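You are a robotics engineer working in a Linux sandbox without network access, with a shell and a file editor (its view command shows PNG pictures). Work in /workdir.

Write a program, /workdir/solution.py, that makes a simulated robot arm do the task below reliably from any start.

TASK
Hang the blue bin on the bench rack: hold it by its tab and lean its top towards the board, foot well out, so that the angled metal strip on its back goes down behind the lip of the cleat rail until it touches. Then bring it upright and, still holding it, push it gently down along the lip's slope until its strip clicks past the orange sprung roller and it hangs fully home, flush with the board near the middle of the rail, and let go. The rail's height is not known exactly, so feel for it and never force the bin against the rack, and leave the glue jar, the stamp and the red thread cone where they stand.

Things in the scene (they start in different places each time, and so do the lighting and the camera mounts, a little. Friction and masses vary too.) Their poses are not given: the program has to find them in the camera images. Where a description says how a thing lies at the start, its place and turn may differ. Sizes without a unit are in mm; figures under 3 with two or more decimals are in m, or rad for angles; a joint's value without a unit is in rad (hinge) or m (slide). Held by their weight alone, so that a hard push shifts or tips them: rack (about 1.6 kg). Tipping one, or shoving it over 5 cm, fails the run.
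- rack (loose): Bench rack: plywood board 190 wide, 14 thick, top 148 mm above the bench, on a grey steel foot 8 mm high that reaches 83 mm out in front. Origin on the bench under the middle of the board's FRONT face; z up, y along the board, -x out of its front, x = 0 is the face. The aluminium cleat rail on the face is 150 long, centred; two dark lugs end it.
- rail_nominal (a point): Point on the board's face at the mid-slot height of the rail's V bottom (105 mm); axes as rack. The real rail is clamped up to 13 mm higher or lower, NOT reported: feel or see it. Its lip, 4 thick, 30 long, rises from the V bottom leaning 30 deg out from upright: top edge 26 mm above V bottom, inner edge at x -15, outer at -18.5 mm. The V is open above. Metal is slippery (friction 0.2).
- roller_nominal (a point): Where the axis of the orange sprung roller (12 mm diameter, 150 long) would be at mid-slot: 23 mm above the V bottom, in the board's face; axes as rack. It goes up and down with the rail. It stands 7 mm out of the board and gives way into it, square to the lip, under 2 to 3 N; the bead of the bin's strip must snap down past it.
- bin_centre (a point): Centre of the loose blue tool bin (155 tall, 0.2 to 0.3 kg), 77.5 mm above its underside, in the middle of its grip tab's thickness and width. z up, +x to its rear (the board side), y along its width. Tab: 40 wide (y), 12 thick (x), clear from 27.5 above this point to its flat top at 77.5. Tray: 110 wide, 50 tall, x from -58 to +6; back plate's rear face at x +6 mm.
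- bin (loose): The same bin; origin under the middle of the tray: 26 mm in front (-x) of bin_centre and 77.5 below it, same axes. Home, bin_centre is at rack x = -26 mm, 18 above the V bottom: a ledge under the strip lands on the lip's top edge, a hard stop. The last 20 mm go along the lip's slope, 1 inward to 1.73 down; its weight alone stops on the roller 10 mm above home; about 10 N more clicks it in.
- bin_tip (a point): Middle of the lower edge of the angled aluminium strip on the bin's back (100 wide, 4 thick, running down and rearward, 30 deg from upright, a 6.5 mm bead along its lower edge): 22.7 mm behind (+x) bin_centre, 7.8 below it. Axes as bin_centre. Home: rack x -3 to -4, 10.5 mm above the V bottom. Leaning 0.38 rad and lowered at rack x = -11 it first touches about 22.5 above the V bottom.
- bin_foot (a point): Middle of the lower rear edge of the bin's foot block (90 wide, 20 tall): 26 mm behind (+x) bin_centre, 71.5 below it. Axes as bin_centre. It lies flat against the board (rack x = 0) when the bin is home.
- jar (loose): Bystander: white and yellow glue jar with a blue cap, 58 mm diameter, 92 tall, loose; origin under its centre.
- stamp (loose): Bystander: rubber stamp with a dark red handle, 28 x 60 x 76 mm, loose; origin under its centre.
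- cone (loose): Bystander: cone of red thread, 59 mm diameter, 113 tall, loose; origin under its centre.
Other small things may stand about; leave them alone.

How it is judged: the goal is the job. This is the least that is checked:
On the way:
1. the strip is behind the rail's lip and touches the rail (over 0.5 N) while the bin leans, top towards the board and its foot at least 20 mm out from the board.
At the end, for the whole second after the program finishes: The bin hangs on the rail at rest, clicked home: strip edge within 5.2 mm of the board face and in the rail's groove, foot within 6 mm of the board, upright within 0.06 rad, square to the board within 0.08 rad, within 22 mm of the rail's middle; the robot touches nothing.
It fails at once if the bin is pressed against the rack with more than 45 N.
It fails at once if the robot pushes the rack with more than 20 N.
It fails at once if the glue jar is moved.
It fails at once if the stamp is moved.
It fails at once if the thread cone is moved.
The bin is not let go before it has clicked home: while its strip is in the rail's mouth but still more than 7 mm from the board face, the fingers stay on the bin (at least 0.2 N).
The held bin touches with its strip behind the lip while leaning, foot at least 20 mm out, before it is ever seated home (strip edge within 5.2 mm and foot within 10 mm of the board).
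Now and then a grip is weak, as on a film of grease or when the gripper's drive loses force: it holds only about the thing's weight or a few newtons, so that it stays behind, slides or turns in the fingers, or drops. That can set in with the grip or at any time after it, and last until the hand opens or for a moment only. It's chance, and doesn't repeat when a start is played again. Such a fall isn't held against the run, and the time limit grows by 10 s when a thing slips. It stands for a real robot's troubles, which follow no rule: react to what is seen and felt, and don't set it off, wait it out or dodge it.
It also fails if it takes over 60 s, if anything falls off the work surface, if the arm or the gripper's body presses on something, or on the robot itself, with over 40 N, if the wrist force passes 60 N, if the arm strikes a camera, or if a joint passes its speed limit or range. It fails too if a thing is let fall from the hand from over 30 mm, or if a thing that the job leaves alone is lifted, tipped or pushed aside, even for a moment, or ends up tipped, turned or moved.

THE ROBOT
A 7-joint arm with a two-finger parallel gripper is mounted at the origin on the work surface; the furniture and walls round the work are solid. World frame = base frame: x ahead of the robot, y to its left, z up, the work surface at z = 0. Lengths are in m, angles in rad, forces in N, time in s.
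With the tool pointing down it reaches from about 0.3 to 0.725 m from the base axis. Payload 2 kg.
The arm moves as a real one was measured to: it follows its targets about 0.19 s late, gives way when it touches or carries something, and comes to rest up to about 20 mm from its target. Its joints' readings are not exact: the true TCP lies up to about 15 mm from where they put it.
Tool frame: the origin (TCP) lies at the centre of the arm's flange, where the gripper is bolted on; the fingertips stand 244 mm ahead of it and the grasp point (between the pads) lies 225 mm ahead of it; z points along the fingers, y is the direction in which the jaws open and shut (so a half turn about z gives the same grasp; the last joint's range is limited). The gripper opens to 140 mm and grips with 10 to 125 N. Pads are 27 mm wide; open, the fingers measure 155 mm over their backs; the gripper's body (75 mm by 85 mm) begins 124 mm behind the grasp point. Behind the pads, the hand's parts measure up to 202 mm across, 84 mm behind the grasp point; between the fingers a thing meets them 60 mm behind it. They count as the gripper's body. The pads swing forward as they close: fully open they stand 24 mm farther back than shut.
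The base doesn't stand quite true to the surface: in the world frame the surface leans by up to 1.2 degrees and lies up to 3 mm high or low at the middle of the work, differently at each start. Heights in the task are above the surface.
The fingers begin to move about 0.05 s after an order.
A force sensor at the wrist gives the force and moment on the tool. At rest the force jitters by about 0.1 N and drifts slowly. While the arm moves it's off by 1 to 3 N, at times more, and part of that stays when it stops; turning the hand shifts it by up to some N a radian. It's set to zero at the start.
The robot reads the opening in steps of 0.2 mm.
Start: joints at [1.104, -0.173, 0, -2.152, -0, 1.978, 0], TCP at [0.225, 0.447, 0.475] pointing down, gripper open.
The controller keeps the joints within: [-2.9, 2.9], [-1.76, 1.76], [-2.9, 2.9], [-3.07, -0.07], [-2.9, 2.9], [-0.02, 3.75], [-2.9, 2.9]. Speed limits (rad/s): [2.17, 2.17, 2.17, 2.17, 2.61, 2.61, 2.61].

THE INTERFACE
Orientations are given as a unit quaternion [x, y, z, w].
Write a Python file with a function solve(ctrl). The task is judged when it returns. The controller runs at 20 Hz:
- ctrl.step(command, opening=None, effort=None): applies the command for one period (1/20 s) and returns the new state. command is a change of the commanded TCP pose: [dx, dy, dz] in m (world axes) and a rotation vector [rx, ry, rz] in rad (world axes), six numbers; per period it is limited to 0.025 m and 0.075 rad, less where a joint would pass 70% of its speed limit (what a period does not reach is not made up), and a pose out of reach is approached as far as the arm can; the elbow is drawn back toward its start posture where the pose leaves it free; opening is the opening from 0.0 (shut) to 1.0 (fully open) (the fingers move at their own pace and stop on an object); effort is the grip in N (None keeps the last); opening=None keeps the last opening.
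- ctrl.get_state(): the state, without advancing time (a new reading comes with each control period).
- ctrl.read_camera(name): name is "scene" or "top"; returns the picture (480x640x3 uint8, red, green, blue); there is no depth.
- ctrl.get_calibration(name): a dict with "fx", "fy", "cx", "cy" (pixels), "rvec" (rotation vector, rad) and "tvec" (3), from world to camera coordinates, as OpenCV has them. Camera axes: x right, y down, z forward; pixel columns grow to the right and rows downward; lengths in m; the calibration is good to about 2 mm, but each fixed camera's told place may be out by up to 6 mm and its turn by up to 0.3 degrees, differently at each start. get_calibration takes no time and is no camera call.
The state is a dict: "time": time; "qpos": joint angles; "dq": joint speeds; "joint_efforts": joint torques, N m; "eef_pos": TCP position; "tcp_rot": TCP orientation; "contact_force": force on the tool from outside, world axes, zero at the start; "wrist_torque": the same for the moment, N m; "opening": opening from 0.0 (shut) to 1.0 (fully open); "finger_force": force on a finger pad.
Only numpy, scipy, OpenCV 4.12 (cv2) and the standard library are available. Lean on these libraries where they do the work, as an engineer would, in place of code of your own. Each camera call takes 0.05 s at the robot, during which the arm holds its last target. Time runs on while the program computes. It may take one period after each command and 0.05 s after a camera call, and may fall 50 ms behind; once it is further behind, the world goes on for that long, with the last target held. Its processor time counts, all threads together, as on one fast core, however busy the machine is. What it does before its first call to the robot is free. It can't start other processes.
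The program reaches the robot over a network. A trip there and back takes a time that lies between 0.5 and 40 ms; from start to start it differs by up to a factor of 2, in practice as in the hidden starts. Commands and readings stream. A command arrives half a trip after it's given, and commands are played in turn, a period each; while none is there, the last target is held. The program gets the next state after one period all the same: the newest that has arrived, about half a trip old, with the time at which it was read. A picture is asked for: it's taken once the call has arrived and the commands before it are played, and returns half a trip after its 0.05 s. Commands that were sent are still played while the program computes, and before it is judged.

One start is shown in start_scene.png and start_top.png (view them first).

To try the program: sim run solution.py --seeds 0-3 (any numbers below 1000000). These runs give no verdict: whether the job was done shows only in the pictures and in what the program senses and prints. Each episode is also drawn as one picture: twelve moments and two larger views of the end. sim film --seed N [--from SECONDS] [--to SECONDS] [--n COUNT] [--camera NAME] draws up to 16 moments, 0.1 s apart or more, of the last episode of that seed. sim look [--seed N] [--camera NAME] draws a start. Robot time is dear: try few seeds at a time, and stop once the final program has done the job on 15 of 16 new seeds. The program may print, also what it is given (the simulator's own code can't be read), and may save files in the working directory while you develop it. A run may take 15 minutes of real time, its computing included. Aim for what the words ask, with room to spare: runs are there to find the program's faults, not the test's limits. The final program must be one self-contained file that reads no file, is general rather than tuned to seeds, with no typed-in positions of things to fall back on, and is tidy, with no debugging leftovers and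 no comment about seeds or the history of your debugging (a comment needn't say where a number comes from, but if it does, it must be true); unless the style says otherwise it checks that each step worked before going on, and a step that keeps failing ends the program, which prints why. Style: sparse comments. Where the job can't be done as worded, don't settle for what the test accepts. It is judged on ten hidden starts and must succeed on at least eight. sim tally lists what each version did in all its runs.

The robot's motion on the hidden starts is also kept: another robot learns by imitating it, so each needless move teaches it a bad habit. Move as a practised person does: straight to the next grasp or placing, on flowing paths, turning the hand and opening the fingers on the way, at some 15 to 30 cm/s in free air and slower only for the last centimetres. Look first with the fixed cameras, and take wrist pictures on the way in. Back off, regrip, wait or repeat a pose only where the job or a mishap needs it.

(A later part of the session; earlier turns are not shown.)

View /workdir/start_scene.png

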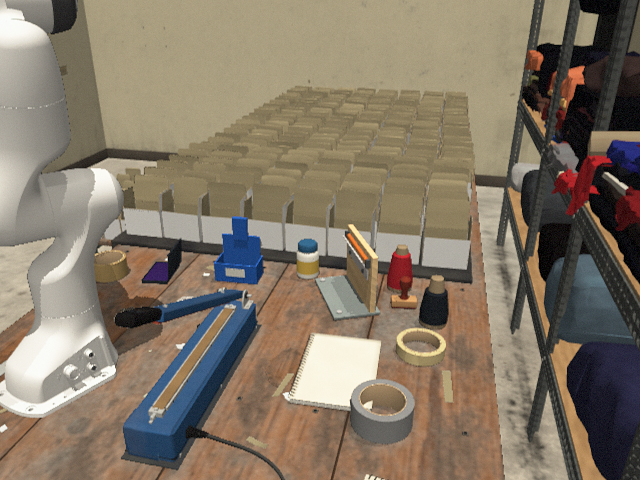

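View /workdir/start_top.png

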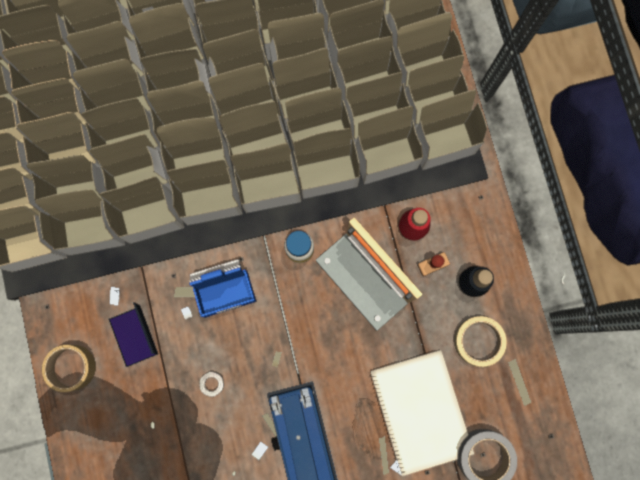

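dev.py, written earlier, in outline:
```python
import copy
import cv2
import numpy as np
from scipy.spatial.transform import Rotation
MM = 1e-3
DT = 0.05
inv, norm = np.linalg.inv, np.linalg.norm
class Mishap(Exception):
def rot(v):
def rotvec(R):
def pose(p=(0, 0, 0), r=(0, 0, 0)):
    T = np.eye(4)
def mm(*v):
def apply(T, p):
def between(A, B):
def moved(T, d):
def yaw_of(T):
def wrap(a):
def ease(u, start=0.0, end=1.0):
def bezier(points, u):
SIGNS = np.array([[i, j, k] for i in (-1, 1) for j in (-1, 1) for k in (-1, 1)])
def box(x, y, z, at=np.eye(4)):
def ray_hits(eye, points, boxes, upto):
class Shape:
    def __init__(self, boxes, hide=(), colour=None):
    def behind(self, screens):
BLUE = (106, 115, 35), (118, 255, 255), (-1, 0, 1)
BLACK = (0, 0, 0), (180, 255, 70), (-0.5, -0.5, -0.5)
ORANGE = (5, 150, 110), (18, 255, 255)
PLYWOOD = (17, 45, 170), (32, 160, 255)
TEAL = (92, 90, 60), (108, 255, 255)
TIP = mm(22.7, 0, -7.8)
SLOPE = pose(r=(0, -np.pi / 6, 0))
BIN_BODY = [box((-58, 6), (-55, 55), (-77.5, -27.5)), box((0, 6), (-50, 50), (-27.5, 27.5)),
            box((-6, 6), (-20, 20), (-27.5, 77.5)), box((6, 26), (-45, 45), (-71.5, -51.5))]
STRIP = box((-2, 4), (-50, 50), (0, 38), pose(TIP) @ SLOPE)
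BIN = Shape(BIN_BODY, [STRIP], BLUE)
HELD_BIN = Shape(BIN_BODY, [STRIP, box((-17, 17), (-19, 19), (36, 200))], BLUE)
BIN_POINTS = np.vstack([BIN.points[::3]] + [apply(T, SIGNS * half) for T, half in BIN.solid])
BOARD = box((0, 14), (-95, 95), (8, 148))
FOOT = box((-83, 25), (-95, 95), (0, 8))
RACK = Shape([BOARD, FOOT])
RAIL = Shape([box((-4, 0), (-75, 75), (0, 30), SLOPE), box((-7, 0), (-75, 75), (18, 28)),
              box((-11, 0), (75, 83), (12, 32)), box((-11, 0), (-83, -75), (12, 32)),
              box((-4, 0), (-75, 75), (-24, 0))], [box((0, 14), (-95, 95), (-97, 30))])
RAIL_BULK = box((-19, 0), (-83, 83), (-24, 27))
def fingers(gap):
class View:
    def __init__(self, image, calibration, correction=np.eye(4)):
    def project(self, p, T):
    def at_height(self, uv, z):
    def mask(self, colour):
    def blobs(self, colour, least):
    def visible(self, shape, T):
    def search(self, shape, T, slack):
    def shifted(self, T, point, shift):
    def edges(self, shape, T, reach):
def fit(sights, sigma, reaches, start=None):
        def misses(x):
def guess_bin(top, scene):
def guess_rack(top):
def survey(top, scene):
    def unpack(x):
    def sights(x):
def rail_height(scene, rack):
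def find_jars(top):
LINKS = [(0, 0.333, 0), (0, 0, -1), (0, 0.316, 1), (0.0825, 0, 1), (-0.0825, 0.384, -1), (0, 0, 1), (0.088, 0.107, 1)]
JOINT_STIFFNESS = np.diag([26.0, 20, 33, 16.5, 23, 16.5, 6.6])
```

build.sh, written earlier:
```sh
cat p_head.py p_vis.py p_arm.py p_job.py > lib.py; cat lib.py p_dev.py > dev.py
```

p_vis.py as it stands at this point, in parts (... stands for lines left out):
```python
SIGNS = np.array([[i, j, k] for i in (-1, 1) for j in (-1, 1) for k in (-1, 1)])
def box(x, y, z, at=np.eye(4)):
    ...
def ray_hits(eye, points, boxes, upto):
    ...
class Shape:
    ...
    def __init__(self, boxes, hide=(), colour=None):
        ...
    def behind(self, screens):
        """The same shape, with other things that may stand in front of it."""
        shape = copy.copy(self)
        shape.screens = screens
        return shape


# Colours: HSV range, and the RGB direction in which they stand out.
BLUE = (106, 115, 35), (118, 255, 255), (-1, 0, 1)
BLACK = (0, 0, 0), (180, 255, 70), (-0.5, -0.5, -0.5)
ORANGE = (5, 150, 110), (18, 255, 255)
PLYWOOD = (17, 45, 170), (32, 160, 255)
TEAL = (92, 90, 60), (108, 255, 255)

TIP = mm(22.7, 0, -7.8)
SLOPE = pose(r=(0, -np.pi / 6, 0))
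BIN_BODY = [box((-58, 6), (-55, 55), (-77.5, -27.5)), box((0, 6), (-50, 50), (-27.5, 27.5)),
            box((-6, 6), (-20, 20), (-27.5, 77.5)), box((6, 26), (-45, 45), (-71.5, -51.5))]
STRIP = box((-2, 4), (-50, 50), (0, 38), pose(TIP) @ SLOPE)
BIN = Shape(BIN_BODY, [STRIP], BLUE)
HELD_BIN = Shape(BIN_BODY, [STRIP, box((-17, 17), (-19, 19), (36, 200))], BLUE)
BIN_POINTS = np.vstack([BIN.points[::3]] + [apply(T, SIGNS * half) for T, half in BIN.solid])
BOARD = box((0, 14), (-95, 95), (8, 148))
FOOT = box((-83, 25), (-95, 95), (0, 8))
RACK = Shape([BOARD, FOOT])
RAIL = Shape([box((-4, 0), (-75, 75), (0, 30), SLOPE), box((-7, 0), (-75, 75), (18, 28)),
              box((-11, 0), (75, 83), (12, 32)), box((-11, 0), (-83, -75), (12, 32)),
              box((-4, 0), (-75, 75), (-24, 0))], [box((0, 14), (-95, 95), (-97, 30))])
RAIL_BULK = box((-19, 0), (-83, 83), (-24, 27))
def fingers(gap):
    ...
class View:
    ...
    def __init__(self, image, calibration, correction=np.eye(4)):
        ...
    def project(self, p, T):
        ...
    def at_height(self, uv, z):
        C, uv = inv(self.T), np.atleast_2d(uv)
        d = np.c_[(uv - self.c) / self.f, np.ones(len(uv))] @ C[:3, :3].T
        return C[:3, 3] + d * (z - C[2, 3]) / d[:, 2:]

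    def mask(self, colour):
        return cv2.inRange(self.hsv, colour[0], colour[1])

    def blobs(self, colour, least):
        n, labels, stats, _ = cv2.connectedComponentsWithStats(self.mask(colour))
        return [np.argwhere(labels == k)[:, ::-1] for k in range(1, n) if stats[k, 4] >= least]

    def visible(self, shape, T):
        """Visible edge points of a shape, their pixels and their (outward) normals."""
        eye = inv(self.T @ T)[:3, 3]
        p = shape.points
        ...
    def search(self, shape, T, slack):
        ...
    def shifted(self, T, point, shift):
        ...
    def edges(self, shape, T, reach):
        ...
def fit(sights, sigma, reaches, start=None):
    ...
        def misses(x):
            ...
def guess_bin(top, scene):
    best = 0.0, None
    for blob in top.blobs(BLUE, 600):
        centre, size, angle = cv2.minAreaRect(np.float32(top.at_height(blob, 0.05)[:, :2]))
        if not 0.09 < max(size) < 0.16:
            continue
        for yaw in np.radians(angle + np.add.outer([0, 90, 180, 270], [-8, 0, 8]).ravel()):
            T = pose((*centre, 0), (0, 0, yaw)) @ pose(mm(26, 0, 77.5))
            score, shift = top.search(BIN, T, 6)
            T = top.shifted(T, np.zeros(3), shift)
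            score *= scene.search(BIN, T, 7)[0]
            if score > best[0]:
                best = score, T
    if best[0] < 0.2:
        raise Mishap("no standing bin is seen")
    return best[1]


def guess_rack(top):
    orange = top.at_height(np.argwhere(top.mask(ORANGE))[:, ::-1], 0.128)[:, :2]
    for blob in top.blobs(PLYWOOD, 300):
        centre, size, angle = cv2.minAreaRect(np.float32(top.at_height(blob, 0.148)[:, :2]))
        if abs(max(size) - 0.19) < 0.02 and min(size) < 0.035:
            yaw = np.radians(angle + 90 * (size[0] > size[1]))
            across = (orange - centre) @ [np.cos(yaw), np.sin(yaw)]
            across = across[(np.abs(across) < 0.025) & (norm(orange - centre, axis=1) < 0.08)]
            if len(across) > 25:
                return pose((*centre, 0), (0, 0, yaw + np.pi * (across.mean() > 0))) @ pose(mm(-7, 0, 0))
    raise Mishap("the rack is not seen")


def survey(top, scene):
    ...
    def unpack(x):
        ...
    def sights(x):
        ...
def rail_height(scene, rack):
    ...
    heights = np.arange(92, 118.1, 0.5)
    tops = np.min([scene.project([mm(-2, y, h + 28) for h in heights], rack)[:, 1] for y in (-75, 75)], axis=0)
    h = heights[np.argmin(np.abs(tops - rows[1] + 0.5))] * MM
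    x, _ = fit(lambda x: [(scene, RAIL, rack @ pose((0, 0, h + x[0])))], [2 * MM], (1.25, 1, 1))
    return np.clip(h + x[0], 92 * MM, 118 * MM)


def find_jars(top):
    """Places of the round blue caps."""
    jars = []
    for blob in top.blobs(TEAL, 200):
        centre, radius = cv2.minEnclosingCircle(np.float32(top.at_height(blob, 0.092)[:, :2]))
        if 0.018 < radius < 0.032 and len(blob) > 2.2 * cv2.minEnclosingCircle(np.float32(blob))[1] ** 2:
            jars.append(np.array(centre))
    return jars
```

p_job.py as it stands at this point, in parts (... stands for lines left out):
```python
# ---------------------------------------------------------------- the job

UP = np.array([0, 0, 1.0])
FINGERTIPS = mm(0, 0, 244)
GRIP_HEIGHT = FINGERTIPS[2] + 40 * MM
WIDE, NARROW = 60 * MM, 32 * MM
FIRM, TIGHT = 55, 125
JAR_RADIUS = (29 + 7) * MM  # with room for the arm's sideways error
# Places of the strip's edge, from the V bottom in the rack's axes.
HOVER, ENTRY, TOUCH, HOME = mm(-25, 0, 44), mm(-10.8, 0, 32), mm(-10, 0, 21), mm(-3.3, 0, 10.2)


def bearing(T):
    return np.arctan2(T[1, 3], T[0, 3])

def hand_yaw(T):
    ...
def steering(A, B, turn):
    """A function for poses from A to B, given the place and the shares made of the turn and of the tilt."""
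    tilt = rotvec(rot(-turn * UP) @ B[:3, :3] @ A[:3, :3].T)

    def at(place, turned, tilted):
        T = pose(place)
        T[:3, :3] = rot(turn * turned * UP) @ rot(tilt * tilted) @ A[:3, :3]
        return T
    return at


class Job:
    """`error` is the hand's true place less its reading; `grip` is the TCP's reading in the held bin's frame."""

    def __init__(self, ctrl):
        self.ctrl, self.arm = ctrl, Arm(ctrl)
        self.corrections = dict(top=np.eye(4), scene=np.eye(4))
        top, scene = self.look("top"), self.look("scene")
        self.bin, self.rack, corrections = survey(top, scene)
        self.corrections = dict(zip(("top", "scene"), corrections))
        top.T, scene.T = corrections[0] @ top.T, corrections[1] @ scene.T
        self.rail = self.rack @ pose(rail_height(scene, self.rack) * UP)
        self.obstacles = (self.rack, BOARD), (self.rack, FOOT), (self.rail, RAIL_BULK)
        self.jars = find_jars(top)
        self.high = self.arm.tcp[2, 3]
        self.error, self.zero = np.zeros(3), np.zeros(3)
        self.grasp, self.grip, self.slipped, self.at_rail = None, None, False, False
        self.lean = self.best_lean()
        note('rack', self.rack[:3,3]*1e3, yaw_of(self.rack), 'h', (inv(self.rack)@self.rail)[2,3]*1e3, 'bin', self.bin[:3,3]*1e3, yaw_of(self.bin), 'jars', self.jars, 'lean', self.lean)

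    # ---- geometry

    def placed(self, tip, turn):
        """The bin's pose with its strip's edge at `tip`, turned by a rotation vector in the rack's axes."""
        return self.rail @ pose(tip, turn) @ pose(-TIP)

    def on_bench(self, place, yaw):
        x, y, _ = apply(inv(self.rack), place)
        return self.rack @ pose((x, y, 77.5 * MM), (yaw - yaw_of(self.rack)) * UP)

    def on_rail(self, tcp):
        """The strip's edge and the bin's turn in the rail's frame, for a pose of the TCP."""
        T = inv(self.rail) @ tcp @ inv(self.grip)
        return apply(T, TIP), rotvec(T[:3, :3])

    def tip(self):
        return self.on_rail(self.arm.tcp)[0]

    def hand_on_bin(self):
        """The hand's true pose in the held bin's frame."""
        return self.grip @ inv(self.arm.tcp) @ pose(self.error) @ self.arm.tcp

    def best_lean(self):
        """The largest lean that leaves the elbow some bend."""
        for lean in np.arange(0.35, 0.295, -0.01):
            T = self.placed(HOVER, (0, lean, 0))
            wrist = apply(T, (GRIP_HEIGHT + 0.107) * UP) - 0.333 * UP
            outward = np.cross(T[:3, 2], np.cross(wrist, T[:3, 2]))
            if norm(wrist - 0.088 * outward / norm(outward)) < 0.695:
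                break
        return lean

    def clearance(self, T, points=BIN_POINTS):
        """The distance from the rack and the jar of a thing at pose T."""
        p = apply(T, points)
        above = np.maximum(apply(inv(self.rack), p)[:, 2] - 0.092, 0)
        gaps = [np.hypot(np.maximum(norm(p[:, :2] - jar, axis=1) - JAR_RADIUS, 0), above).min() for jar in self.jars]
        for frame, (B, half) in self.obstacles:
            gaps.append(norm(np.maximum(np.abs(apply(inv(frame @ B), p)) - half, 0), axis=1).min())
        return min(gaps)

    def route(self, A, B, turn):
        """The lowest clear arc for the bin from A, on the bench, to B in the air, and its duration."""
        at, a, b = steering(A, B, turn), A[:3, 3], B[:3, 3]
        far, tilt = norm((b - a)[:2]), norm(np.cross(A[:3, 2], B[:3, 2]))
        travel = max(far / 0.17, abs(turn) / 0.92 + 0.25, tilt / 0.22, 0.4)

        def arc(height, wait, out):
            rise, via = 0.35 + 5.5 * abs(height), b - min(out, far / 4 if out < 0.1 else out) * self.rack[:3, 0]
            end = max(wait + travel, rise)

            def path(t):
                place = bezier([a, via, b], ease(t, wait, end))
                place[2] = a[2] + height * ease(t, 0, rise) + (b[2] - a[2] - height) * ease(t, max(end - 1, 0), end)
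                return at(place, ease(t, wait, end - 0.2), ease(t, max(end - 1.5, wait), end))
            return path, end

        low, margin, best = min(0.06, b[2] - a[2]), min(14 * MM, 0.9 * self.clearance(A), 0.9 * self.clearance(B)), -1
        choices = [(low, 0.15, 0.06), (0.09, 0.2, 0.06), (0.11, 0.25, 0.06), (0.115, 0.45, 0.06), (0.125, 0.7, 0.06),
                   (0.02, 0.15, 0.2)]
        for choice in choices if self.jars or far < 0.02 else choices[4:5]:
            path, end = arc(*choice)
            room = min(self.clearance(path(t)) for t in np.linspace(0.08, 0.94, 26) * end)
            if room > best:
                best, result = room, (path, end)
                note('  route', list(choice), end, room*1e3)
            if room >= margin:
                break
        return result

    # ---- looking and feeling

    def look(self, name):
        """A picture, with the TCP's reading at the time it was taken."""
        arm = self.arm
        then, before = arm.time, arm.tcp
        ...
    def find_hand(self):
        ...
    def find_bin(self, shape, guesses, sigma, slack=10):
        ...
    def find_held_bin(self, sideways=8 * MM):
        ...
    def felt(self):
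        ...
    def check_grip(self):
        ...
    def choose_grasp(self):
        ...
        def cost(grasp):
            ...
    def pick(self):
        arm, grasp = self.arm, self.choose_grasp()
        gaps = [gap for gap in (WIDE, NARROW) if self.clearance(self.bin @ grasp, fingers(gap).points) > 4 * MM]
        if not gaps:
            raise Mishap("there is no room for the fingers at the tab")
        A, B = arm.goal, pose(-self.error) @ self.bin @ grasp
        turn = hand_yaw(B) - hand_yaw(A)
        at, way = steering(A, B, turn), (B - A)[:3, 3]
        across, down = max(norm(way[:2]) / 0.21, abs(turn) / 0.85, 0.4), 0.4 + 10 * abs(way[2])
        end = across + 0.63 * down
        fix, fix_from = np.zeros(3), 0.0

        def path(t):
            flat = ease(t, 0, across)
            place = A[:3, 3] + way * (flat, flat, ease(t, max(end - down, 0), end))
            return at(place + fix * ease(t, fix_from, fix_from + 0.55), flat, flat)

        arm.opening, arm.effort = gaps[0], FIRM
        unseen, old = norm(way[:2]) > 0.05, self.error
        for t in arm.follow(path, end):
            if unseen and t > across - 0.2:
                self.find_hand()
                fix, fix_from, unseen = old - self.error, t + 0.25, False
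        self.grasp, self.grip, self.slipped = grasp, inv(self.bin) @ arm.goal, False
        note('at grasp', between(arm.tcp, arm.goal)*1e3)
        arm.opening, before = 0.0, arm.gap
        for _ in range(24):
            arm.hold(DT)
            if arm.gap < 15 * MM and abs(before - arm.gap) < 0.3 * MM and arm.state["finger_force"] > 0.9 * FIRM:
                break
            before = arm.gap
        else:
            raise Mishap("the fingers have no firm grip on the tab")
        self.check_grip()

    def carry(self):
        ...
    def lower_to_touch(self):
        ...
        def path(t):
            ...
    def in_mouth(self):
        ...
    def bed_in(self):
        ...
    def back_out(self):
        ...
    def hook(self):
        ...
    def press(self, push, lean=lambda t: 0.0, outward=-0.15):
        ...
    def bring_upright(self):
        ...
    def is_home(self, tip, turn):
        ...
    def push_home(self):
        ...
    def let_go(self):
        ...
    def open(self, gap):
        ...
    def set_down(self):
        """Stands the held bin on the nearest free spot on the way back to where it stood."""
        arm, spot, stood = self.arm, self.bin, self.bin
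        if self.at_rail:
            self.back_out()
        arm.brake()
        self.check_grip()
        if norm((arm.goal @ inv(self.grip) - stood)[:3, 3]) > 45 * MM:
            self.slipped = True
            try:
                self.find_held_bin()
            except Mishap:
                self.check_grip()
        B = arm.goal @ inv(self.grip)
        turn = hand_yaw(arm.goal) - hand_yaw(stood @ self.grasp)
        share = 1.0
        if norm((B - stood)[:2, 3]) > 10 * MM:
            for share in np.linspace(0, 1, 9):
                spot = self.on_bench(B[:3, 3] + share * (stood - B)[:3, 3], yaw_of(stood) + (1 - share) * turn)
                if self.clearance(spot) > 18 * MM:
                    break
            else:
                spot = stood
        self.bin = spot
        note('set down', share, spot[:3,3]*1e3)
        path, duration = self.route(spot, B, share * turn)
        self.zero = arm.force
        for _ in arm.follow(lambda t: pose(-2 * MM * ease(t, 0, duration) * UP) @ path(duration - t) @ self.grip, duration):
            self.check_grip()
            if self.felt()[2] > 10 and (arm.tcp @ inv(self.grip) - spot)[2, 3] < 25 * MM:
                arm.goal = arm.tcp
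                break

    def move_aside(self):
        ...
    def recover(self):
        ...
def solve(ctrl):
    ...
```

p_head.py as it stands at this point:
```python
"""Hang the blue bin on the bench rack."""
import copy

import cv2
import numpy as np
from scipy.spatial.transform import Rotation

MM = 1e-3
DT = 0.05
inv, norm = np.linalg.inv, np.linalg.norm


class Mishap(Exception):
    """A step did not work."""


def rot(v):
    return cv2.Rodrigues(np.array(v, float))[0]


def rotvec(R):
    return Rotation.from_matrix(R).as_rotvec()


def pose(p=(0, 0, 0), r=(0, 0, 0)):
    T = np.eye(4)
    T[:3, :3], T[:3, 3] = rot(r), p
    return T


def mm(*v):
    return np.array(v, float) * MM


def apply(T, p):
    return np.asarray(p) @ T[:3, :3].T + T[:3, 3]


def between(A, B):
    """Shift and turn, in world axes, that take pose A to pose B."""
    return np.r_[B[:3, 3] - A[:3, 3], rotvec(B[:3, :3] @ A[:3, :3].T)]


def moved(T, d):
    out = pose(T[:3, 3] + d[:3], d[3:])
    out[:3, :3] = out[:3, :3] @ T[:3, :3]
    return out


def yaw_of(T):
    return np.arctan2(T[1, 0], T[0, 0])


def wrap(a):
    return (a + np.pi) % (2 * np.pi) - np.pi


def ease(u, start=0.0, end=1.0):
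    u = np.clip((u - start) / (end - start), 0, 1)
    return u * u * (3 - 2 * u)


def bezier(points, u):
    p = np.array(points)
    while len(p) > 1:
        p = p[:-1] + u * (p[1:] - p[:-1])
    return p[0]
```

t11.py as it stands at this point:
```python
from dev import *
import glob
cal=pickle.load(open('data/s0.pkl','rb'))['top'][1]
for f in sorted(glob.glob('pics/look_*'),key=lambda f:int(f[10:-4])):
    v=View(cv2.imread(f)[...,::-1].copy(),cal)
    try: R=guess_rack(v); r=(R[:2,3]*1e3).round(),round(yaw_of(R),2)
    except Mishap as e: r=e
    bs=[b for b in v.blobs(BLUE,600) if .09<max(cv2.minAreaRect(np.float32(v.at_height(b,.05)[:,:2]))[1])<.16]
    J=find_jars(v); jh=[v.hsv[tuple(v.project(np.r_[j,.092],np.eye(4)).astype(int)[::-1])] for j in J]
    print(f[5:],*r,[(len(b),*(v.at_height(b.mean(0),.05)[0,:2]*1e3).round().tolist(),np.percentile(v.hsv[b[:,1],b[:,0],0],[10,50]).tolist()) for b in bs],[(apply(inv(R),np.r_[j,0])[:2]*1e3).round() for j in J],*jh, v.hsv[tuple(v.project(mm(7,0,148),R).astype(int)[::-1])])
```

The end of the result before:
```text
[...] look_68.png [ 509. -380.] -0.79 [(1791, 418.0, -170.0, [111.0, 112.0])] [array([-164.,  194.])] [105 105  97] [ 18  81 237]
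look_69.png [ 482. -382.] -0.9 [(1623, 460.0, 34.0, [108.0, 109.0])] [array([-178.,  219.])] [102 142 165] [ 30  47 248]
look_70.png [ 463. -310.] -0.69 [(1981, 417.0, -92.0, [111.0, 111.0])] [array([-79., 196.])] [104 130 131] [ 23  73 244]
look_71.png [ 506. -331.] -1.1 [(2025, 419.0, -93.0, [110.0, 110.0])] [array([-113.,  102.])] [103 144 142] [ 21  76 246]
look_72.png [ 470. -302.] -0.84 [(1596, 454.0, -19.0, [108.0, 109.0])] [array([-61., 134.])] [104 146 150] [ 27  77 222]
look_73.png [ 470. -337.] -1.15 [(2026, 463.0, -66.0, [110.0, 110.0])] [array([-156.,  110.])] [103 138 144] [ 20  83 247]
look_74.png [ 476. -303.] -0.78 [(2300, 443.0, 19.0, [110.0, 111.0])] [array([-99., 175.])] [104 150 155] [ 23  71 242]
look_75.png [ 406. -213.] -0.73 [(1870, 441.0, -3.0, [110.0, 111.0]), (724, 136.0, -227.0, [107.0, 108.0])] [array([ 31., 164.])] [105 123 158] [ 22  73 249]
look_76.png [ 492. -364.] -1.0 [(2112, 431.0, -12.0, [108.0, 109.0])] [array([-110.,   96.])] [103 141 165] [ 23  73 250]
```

```bash
cd /workdir; python3 -c "
import cv2,numpy as np
t=[cv2.imread(f'pics/look_{i}.png')[130:420,100:560] for i in (36,44,46,49,75,62,52,67,54,64,68,28)]
cv2.imwrite('z1.png',np.vstack([np.hstack(t[k:k+3]) for k in (0,3,6,9)]))"
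```

View /workdir/z1.png

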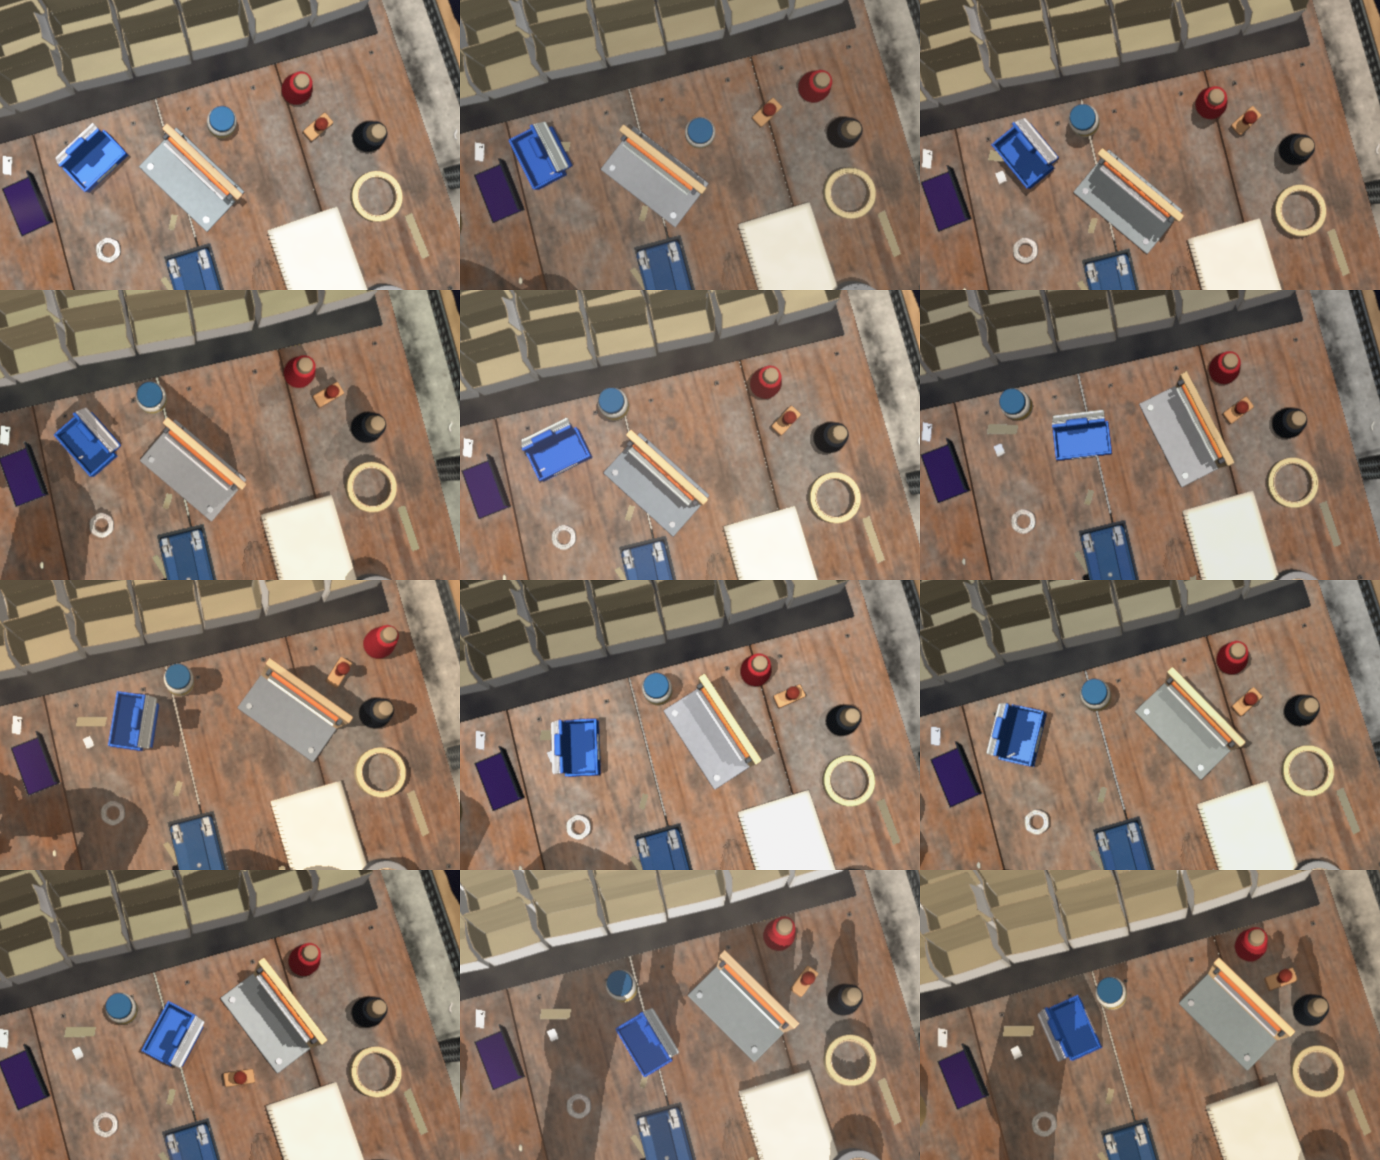

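```bash
cd /workdir; python3 - <<'E'
s=open('p_vis.py').read()
s=s.replace("PLYWOOD = (17, 45, 170), (32, 160, 255)\nTEAL = (92, 90, 60), (108, 255, 255)","PLYWOODS = [((hue, grey, dark), (40, 150, 255)) for dark in (195, 165, 135) for hue, grey in ((15, 36), (17, 48), (14, 60))]\nBLUISH = (92, 80, 25), (140, 255, 255)\nREDS = ((0, 135, 40), (5, 255, 255)), ((170, 135, 40), (180, 255, 255))")
s=s.replace("BLUE = (106, 115, 35)","BLUE = (105, 105, 35)")
s=s.replace('''    def blobs(self, colour, least):
        n, labels, stats, _ = cv2.connectedComponentsWithStats(self.mask(colour))
''','''    def blobs(self, least, *colours):
        n, labels, stats, _ = cv2.connectedComponentsWithStats(np.max([self.mask(c) for c in colours], axis=0))
''').replace("return [np.argwhere(labels == k)[:, ::-1] for k in range(1, n) if stats[k, 4] >= least]","return [cv2.findNonZero(np.uint8(labels == k))[:, 0] for k in range(1, n) if stats[k, 4] >= least]").replace("top.blobs(BLUE, 600)","top.blobs(600, BLUE)").replace("for blob in top.blobs(PLYWOOD, 300):","for blob in (blob for colour in PLYWOODS for blob in top.blobs(300, colour)):").replace("abs(max(size) - 0.19) < 0.02 and min(size) < 0.035","abs(max(size) - 0.19) < 0.015 and min(size) < 0.026")
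a=s.index("def find_jars")
s=s[:a]+'''def find_clutter(top, at_bin):
    """Red and blue things near the bin's way, each as upright cylinders: (places, radius, height)."""
    things = []
    for blob in top.blobs(40, *REDS):
        centre = top.at_height(blob.mean(0), 0.06)[:, :2]
        things.append((centre, 0.03, 0.113 if len(blob) > 300 else 0.076))
    for blob in top.blobs(200, BLUISH):
        places = top.at_height(blob, 0.092)[:, :2]
        centre, radius = cv2.minEnclosingCircle(np.float32(places))
        if radius < 0.034:
            things.append((np.array([centre]), 0.029, 0.092))
            continue
        apart = np.abs(apply(inv(at_bin), top.at_height(blob, 0.05))[:, :2] - mm(-16, 0)) > mm(54, 68)
        if apart.any(1).sum() > 100:
            things.append((np.unique(np.round(places[apart.any(1)] / 0.012), axis=0) * 0.012, 0.005, 0.115))
    return [thing for thing in things if norm(thing[0] - at_bin[:2, 3], axis=1).min() < 0.55]

'''
open('p_vis.py','w').write(s)
s=open('p_job.py').read()
s=s.replace("self.jars = find_jars(top)","self.clutter = find_clutter(top, self.bin)").replace("'jars', self.jars","'clutter', [(len(c[0]),*np.round(c[0].mean(0),2).tolist(),c[2]) for c in self.clutter]")
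s=s.replace("\nJAR_RADIUS = (29 + 7) * MM  # with room for the arm's sideways error","")
a=s.index("    def clearance"); b=s.index("    def route")
s=s[:a]+'''    def clearances(self, T, points=BIN_POINTS):
        """The distances of a thing at pose T from the clutter (less the arm's sideways error) and the rack."""
        p = apply(T, points)
        heights = apply(inv(self.rack), p)[:, 2]
        gaps = [np.maximum(cdist(p[:, :2], places).min(1) - radius - 7 * MM, heights - height).min()
                for places, radius, height in self.clutter]
        gaps += [(np.abs(apply(inv(frame @ B), p)) - half).max(1).min() for frame, (B, half) in self.rack_parts]
        return np.array(gaps)

'''+s[b:]
a=s.index("        low, margin, best"); b=s.index("    # ---- looking")
s=s[:a]+'''        margins = np.minimum(12 * MM, np.minimum(self.clearances(A), self.clearances(B)) - 2 * MM)
        rises = (min(0.06, b[2] - a[2]), 0.15), (0.09, 0.2), (0.11, 0.25), (0.115, 0.45), (0.13, 0.45), (0.135, 0.75)
        choices = [(*rise, share * far) for rise in rises for share in (0.25, 0.08)] + [(0.02, 0.15, 0.2)]
        best = -np.inf
        for choice in choices:
            path, end = arc(*choice)
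            room = min((self.clearances(path(t)) - margins).min() for t in np.linspace(0.08, 0.94, 24) * end)
            if room > best + 1 * MM:
                best, result = room, (path, end)
                chosen = list(choice), end, room*1e3, margins.min()*1e3
            if room >= 0:
                break
        note('  route', *chosen)
        return result

'''+s[b:]
s=s.replace("b - min(out, far / 4 if out < 0.1 else out) * self.rack[:3, 0]","b - out * self.rack[:3, 0]").replace("self.obstacles","self.rack_parts")
s=s.replace("self.clearance(self.bin @ grasp, fingers(gap).points) > 4 * MM","self.clearances(self.bin @ grasp, fingers(gap).points)[-3:].min() > 4 * MM").replace("self.clearance(spot) > 18 * MM","self.clearances(spot)[[*range(len(self.clutter) + 1), -1]].min() > 14 * MM and self.clearances(spot)[-2] > 0")
open('p_job.py','w').write(s)
s=open('p_head.py').read().replace("from scipy.spatial.tr","from scipy.spatial.distance import cdist\nfrom scipy.spatial.tr"); open('p_head.py','w').write(s)
E
sed -i 's/self.clearances(spot)\[\[\*range(len(self.clutter) + 1), -1\]\].min() > 14 \* MM and self.clearances(spot)\[-2\] > 0/self.clearances(spot).min() > 14 * MM/' p_job.py
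sh build.sh; for s in $(seq 160 219); do sim look --seed $s --camera top >/dev/null; done
cat > t11.py <<'E'
from dev import *
import glob,time
cal=pickle.load(open('data/s0.pkl','rb'))['top'][1]
ims=[]
for f in sorted(glob.glob('pics/look_*'),key=lambda f:int(f[10:-4])):
    img=cv2.imread(f); v=View(img[...,::-1].copy(),cal); seed=int(f[10:-4])+83
    class Sc: search=lambda s,*a:(1,0)
    try: R=guess_rack(v); B=guess_bin(v,Sc())
    except Mishap as e: print(seed,e); continue
    C=find_clutter(v,B)
    j=Job.__new__(Job); j.rack=R; j.rail=R@pose(mm(0,0,100)); j.rack_parts=(R,BOARD),(R,FOOT),(j.rail,RAIL_BULK); j.clutter=C
    H=j.placed(HOVER,(0,.35,0)); t=time.process_time(); print(seed,round(j.best_lean(),2),sorted(c[2] for c in C),end=' '); j.route(B,H,wrap(yaw_of(R)-yaw_of(B)))
    for pl,r,h in C:
        for p in pl: cv2.circle(img,tuple(map(int,v.project(np.r_[p,.07],np.eye(4)))),int(r*530),(0,255,0) if h>.1 else (0,255,255),1)
    for T,sh in ((H,BIN_POINTS),(B,BIN_POINTS)):
        for u in v.project(sh,T): img[int(u[1]),int(u[0])]=255
    ims.append(cv2.putText(img[130:450,90:530].copy(),str(seed),(5,20),0,.6,(255,255,255)))
pickle.dump(ims,open('data/ims.pkl','wb'))
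E
python3 t11.py
```

```text
100 0.35 [0.076, 0.092, 0.113, 0.115, 0.115] 0.00   route [0.12 0.45 0.07] 2.4 2.42 10.14
101 0.35 [0.076, 0.092, 0.113, 0.115, 0.115] 0.00   route [0.12 0.45 0.07] 3.54 2.37 12.0
102 0.35 [0.076, 0.092, 0.113, 0.115, 0.115] 0.00   route [0.06 0.15 0.07] 1.8 1.58 12.0
103 0.35 [0.076, 0.092, 0.113, 0.115, 0.115] 0.00   route [0.06 0.15 0.08] 1.92 2.46 12.0
104 0.35 [0.076, 0.092, 0.113, 0.115, 0.115] 0.00   route [0.13 0.45 0.06] 4.1 -0.66 12.0
105 0.31 [0.076, 0.092, 0.113, 0.115, 0.115] 0.00   route [0.06 0.15 0.1 ] 2.43 1.18 12.0
106 0.35 [0.076, 0.092, 0.113, 0.115, 0.115] 0.00   route [0.06 0.15 0.05] 1.71 1.2 12.0
107 0.35 [0.076, 0.092, 0.113, 0.115, 0.115] 0.00   route [0.13 0.45 0.06] 3.43 4.1 12.0
108 0.35 [0.076, 0.092, 0.113, 0.115, 0.115] 0.00   route [0.12 0.45 0.06] 2.79 2.13 12.0
109 0.35 [0.076, 0.092, 0.113, 0.115, 0.115] 0.00   route [0.09 0.2  0.08] 3.52 5.95 12.0
110 0.35 [0.076, 0.092, 0.113, 0.115, 0.115] 0.00   route [0.11 0.25 0.06] 2.32 5.77 12.0
111 0.31 [0.076, 0.092, 0.113, 0.115, 0.115] 0.00   route [0.12 0.45 0.08] 3.72 3.47 12.0
112 0.35 [0.076, 0.092, 0.113, 0.115, 0.115] 0.00   route [0.11 0.25 0.07] 1.86 5.74 12.0
113 0.35 [0.076, 0.092, 0.113, 0.115, 0.115] 0.00   route [0.12 0.45 0.08] 2.33 1.11 12.0
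114 0.35 [0.076, 0.092, 0.113, 0.115, 0.115] 0.00   route [0.09 0.2  0.05] 2.27 5.2 12.0
115 0.35 [0.076, 0.092, 0.113, 0.115, 0.115] 0.00   route [0.06 0.15 0.06] 1.71 1.93 12.0
116 0.35 [0.076, 0.092, 0.115, 0.115] 0.00   route [0.06 0.15 0.07] 1.85 2.54 12.0
117 0.35 [0.076, 0.092, 0.113, 0.115, 0.115] 0.00   route [0.11 0.25 0.08] 2.1 3.43 12.0
118 0.35 [0.076, 0.092, 0.115, 0.115] 0.00   route [0.11 0.25 0.08] 2.19 6.03 12.0
119 0.35 [0.076, 0.092, 0.113, 0.115, 0.115] 0.00   route [0.09 0.2  0.05] 2.08 5.12 12.0
120 0.35 [0.076, 0.092, 0.113, 0.115, 0.115] 0.00   route [0.12 0.45 0.08] 3.27 2.0 10.24
121 0.35 [0.076, 0.092, 0.113, 0.115, 0.115] 0.00   route [0.11 0.25 0.09] 3.74 5.84 12.0
122 0.35 [0.076, 0.092, 0.113, 0.115, 0.115] 0.00   route [0.11 0.25 0.07] 1.99 2.84 12.0
123 0.35 [0.076, 0.092, 0.113, 0.115, 0.115] 0.00   route [0.11 0.25 0.06] 3.88 1.73 12.0
124 0.35 [0.092, 0.113, 0.115, 0.115] 0.00   route [0.11 0.25 0.11] 3.25 2.01 -10.87
125 0.35 [0.076, 0.092, 0.113, 0.115, 0.115] 0.00   route [0.12 0.45 0.06] 2.75 3.82 12.0
126 0.35 [0.076, 0.092, 0.113, 0.115, 0.115] 0.00   route [0.14 0.75 0.07] 2.42 7.84 12.0
127 0.35 [0.076, 0.092, 0.113, 0.115, 0.115] 0.00   route [0.06 0.15 0.05] 1.71 1.96 8.49
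128 0.35 [0.076, 0.092, 0.113, 0.115, 0.115] 0.00   route [0.11 0.25 0.07] 1.92 2.0 9.56
129 0.35 [0.076, 0.092, 0.113, 0.115, 0.115] 0.00   route [0.14 0.75 0.06] 4.17 -0.05 -11.3
130 0.35 [0.076, 0.092, 0.113, 0.115, 0.115] 0.00   route [0.06 0.15 0.07] 2.03 1.41 12.0
131 0.35 [0.076, 0.092, 0.113, 0.115, 0.115] 0.00   route [0.12 0.45 0.07] 2.45 4.36 12.0
132 0.35 [0.076, 0.092, 0.113, 0.115, 0.115] 0.00   route [0.14 0.75 0.06] 4.24 0.05 -3.22
133 0.35 [0.076, 0.092, 0.113, 0.115, 0.115] 0.00   route [0.11 0.25 0.08] 2.27 6.08 12.0
134 0.35 [0.076, 0.092, 0.113, 0.115, 0.115] 0.00   route [0.12 0.45 0.07] 2.13 6.24 12.0
135 0.32 [0.076, 0.092, 0.113, 0.115, 0.115] 0.00   route [0.14 0.75 0.07] 2.43 7.4 12.0
136 0.35 [0.076, 0.092, 0.113, 0.115, 0.115] 0.00   route [0.06 0.15 0.07] 1.86 2.0 6.49
137 0.35 [0.076, 0.092, 0.113, 0.115, 0.115] 0.00   route [0.06 0.15 0.09] 2.75 0.11 12.0
138 0.35 [0.076, 0.092, 0.113, 0.115, 0.115] 0.00   route [0.06 0.15 0.06] 1.93 1.06 12.0
139 0.35 [0.076, 0.092, 0.113, 0.115, 0.115] 0.00   route [0.12 0.45 0.04] 2.01 2.57 12.0
140 0.35 [0.076, 0.092, 0.113, 0.115, 0.115] 0.00   route [0.09 0.2  0.07] 3.45 5.86 12.0
141 0.35 [0.076, 0.092, 0.113, 0.115, 0.115] 0.00   route [0.09 0.2  0.07] 2.39 5.26 12.0
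142 0.35 [0.076, 0.092, 0.113, 0.115, 0.115] 0.00   route [0.06 0.15 0.05] 1.71 1.98 12.0
143 0.35 [0.076, 0.092, 0.113, 0.115, 0.115] 0.00   route [0.12 0.45 0.06] 3.56 1.18 12.0
144 0.35 [0.076, 0.092, 0.113, 0.115, 0.115] 0.00   route [0.11 0.25 0.07] 3.53 3.89 10.14
145 0.35 [0.076, 0.092, 0.113, 0.115, 0.115] 0.00   route [0.06 0.15 0.05] 1.74 1.23 12.0
146 0.35 [0.076, 0.092, 0.113, 0.115, 0.115] 0.00   route [0.06 0.15 0.06] 1.93 1.05 12.0
147 0.35 [0.076, 0.092, 0.113, 0.115, 0.115] 0.00   route [0.09 0.2  0.05] 2.67 2.03 6.88
148 0.35 [0.076, 0.092, 0.113, 0.115, 0.115] 0.00   route [0.13 0.45 0.06] 2.01 0.47 12.0
149 0.35 [0.076, 0.092, 0.113, 0.115, 0.115] 0.00   route [0.06 0.15 0.05] 1.71 0.51 12.0
150 0.35 [0.076, 0.092, 0.113, 0.115, 0.115] 0.00   route [0.09 0.2  0.07] 3.29 5.78 12.0
151 0.35 [0.076, 0.092, 0.113, 0.115, 0.115] 0.00   route [0.13 0.45 0.05] 3.88 1.09 12.0
152 0.35 [0.076, 0.092, 0.113, 0.115, 0.115] 0.00   route [0.11 0.25 0.09] 2.34 4.57 12.0
153 0.35 [0.076, 0.092, 0.113, 0.115, 0.115] 0.00   route [0.06 0.15 0.05] 1.71 1.15 12.0
154 0.35 [0.076, 0.092, 0.113, 0.115, 0.115] 0.00   route [0.11 0.25 0.05] 1.83 0.61 9.61
155 0.35 [0.076, 0.092, 0.113, 0.115, 0.115] 0.00   route [0.06 0.15 0.06] 1.71 1.93 12.0
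156 0.35 [0.076, 0.092, 0.113, 0.115, 0.115] 0.00   route [0.12 0.45 0.06] 4.09 1.69 12.0
157 0.35 [0.076, 0.092, 0.113, 0.115, 0.115] 0.00   route [0.06 0.15 0.08] 2.16 1.71 12.0
158 0.35 [0.076, 0.092, 0.113, 0.115, 0.115] 0.00   route [0.09 0.2  0.02] 1.76 0.86 -2.23
159 0.35 [0.076, 0.092, 0.113, 0.115, 0.115] 0.00   route [0.11 0.25 0.08] 2.15 0.87 4.69
160 0.35 [0.076, 0.092, 0.113, 0.115, 0.115] 0.00   route [0.06 0.15 0.05] 1.71 1.93 12.0
161 0.35 [0.076, 0.092, 0.113, 0.115, 0.115] 0.00   route [0.09 0.2  0.08] 3.86 4.82 12.0
162 0.35 [0.076, 0.092, 0.115, 0.115] 0.00   route [0.09 0.2  0.06] 3.03 0.85 -1.76
163 0.35 [0.076, 0.092, 0.113, 0.115, 0.115] 0.00   route [0.06 0.15 0.06] 1.82 1.46 12.0
164 0.35 [0.076, 0.092, 0.113, 0.115, 0.115] 0.00   route [0.06 0.15 0.05] 1.83 1.4 12.0
165 0.35 [0.076, 0.092, 0.113, 0.115, 0.115] 0.00   route [0.09 0.2  0.07] 3.81 3.15 12.0
166 0.35 [0.076, 0.092, 0.113, 0.115, 0.115] 0.00   route [0.09 0.2  0.04] 2.51 5.32 12.0
167 0.35 [0.076, 0.092, 0.113, 0.115, 0.115] 0.00   route [0.09 0.2  0.05] 3.39 1.52 12.0
168 0.35 [0.076, 0.092, 0.113, 0.115, 0.115] 0.00   route [0.11 0.25 0.07] 3.55 4.58 12.0
169 0.35 [0.076, 0.092, 0.113, 0.115, 0.115] 0.00   route [0.12 0.45 0.08] 2.6 0.17 12.0
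170 0.35 [0.076, 0.092, 0.113, 0.115, 0.115] 0.00   route [0.12 0.45 0.05] 2.01 6.11 12.0
171 0.34 [0.076, 0.092, 0.113, 0.115, 0.115] 0.00   route [0.06 0.15 0.06] 1.81 1.52 12.0
172 0.35 [0.076, 0.092, 0.113, 0.115, 0.115] 0.00   route [0.06 0.15 0.05] 1.71 1.99 12.0
173 0.35 [0.076, 0.076, 0.092, 0.115, 0.115] 0.00   route [0.14 0.75 0.06] 2.31 7.09 12.0
174 0.35 [0.076, 0.092, 0.113, 0.115, 0.115] 0.00   route [0.11 0.25 0.09] 3.7 2.31 11.42
175 0.35 [0.076, 0.092, 0.113, 0.115, 0.115] 0.00   route [0.11 0.25 0.09] 3.19 2.18 12.0
176 0.35 [0.076, 0.092, 0.113, 0.115, 0.115] 0.00   route [0.12 0.45 0.08] 2.25 3.09 12.0
177 0.35 [0.076, 0.092, 0.113, 0.115, 0.115] 0.00   route [0.11 0.25 0.1 ] 3.59 0.6 12.0
178 0.35 [0.076, 0.092, 0.113, 0.115, 0.115] 0.00   route [0.06 0.15 0.07] 1.73 -0.11 12.0
179 0.35 [0.076, 0.092, 0.113, 0.115, 0.115] 0.00   route [0.06 0.15 0.07] 1.88 2.42 12.0
180 0.35 [0.076, 0.092, 0.113, 0.115, 0.115] 0.00   route [0.11 0.25 0.06] 2.27 1.72 10.13
181 0.35 [0.076, 0.092, 0.113, 0.115, 0.115] 0.00   route [0.11 0.25 0.08] 2.07 1.73 12.0
182 0.35 [0.076, 0.092, 0.113, 0.115, 0.115] 0.00   route [0.09 0.2  0.06] 2.43 2.18 12.0
183 0.35 [0.076, 0.092, 0.113, 0.115, 0.115] 0.00   route [0.06 0.15 0.06] 1.71 1.98 12.0
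184 0.35 [0.076, 0.092, 0.113, 0.115, 0.115] 0.00   route [0.11 0.25 0.07] 3.76 2.66 12.0
185 0.35 [0.076, 0.092, 0.113, 0.115, 0.115] 0.00   route [0.12 0.45 0.05] 2.01 1.01 12.0
186 0.35 [0.076, 0.092, 0.113, 0.115, 0.115] 0.00   route [0.09 0.2  0.06] 2.87 0.95 12.0
187 0.35 [0.076, 0.092, 0.113, 0.115, 0.115] 0.00   route [0.06 0.15 0.05] 1.71 1.98 12.0
188 0.35 [0.076, 0.092, 0.115, 0.115] 0.00   route [0.06 0.15 0.09] 2.75 0.1 12.0
189 0.35 [0.076, 0.092, 0.113, 0.115, 0.115] 0.00   route [0.09 0.2  0.06] 3.61 1.71 12.0
190 0.35 [0.076, 0.092, 0.113, 0.115, 0.115] 0.00   route [0.09 0.2  0.05] 2.58 5.37 12.0
191 0.35 [0.076, 0.092, 0.113, 0.115, 0.115] 0.00   route [0.14 0.75 0.05] 3.03 0.02 2.66
192 0.35 [0.076, 0.092, 0.113, 0.115, 0.115] 0.00   route [0.11 0.25 0.07] 2.14 0.05 6.03
193 0.35 [0.076, 0.092, 0.115, 0.115] 0.00   route [0.12 0.45 0.07] 2.26 6.45 12.0
194 0.35 [0.076, 0.092, 0.113, 0.115, 0.115] 0.00   route [0.12 0.45 0.07] 2.14 6.17 12.0
195 0.35 [0.076, 0.092, 0.113, 0.115, 0.115] 0.00   route [0.09 0.2  0.04] 2.89 1.64 12.0
196 0.35 [0.076, 0.092, 0.113, 0.115, 0.115] 0.00   route [0.09 0.2  0.06] 3.21 4.93 12.0
197 0.35 [0.076, 0.092, 0.113, 0.115, 0.115] 0.00   route [0.06 0.15 0.08] 2.11 2.3 12.0
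198 0.32 [0.076, 0.092, 0.113, 0.115, 0.115] 0.00   route [0.06 0.15 0.07] 1.9 0.86 12.0
199 0.35 [0.076, 0.092, 0.113, 0.115, 0.115] 0.00   route [0.09 0.2  0.06] 3.59 3.94 12.0
200 0.35 [0.076, 0.092, 0.113, 0.115, 0.115] 0.00   route [0.11 0.25 0.02] 1.82 1.77 6.03
201 0.35 [0.076, 0.092, 0.113, 0.115, 0.115] 0.00   route [0.11 0.25 0.08] 3.49 2.32 12.0
202 0.35 [0.076, 0.092, 0.113, 0.115, 0.115] 0.00   route [0.09 0.2  0.02] 1.76 1.1 5.3
203 0.35 [0.076, 0.092, 0.113, 0.115, 0.115] 0.00   route [0.11 0.25 0.08] 2.24 0.16 12.0
204 0.35 [0.076, 0.092, 0.113, 0.115, 0.115] 0.00   route [0.12 0.45 0.06] 2.01 3.98 12.0
205 0.35 [0.076, 0.092, 0.113, 0.115, 0.115] 0.00   route [0.06 0.15 0.04] 1.71 0.4 12.0
206 0.35 [0.076, 0.092, 0.113, 0.115, 0.115] 0.00   route [0.12 0.45 0.08] 3.15 4.49 12.0
207 0.35 [0.076, 0.092, 0.113, 0.115, 0.115] 0.00   route [0.09 0.2  0.07] 3.86 3.15 12.0
208 0.35 [0.076, 0.092, 0.113, 0.115, 0.115] 0.00   route [0.09 0.2  0.05] 3.04 0.34 12.0
209 0.35 [0.076, 0.092, 0.113, 0.115, 0.115] 0.00   route [0.06 0.15 0.06] 2.07 0.4 12.0
210 0.35 [0.076, 0.092, 0.113, 0.115, 0.115] 0.00   route [0.11 0.25 0.06] 2.23 5.18 12.0
211 0.35 [0.076, 0.092, 0.113, 0.115, 0.115] 0.00   route [0.11 0.25 0.09] 3.8 2.37 2.62
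212 0.34 [0.076, 0.092, 0.113, 0.115, 0.115] 0.00   route [0.06 0.15 0.07] 1.71 1.99 12.0
213 0.35 [0.076, 0.092, 0.113, 0.115, 0.115] 0.00   route [0.11 0.25 0.07] 3.5 2.09 4.93
214 0.35 [0.076, 0.092, 0.113, 0.115, 0.115, 0.115] 0.00   route [0.14 0.75 0.07] 2.36 2.0 -6.99
Traceback (most recent call last):
  File "/workdir/t11.py", line 16, in <module>
    for u in v.project(sh,T): img[int(u[1]),int(u[0])]=255
                              ~~~^^^^^^^^^^^^^^^^^^^^^
IndexError: index 481 is out of bounds for axis 0 with size 480
```

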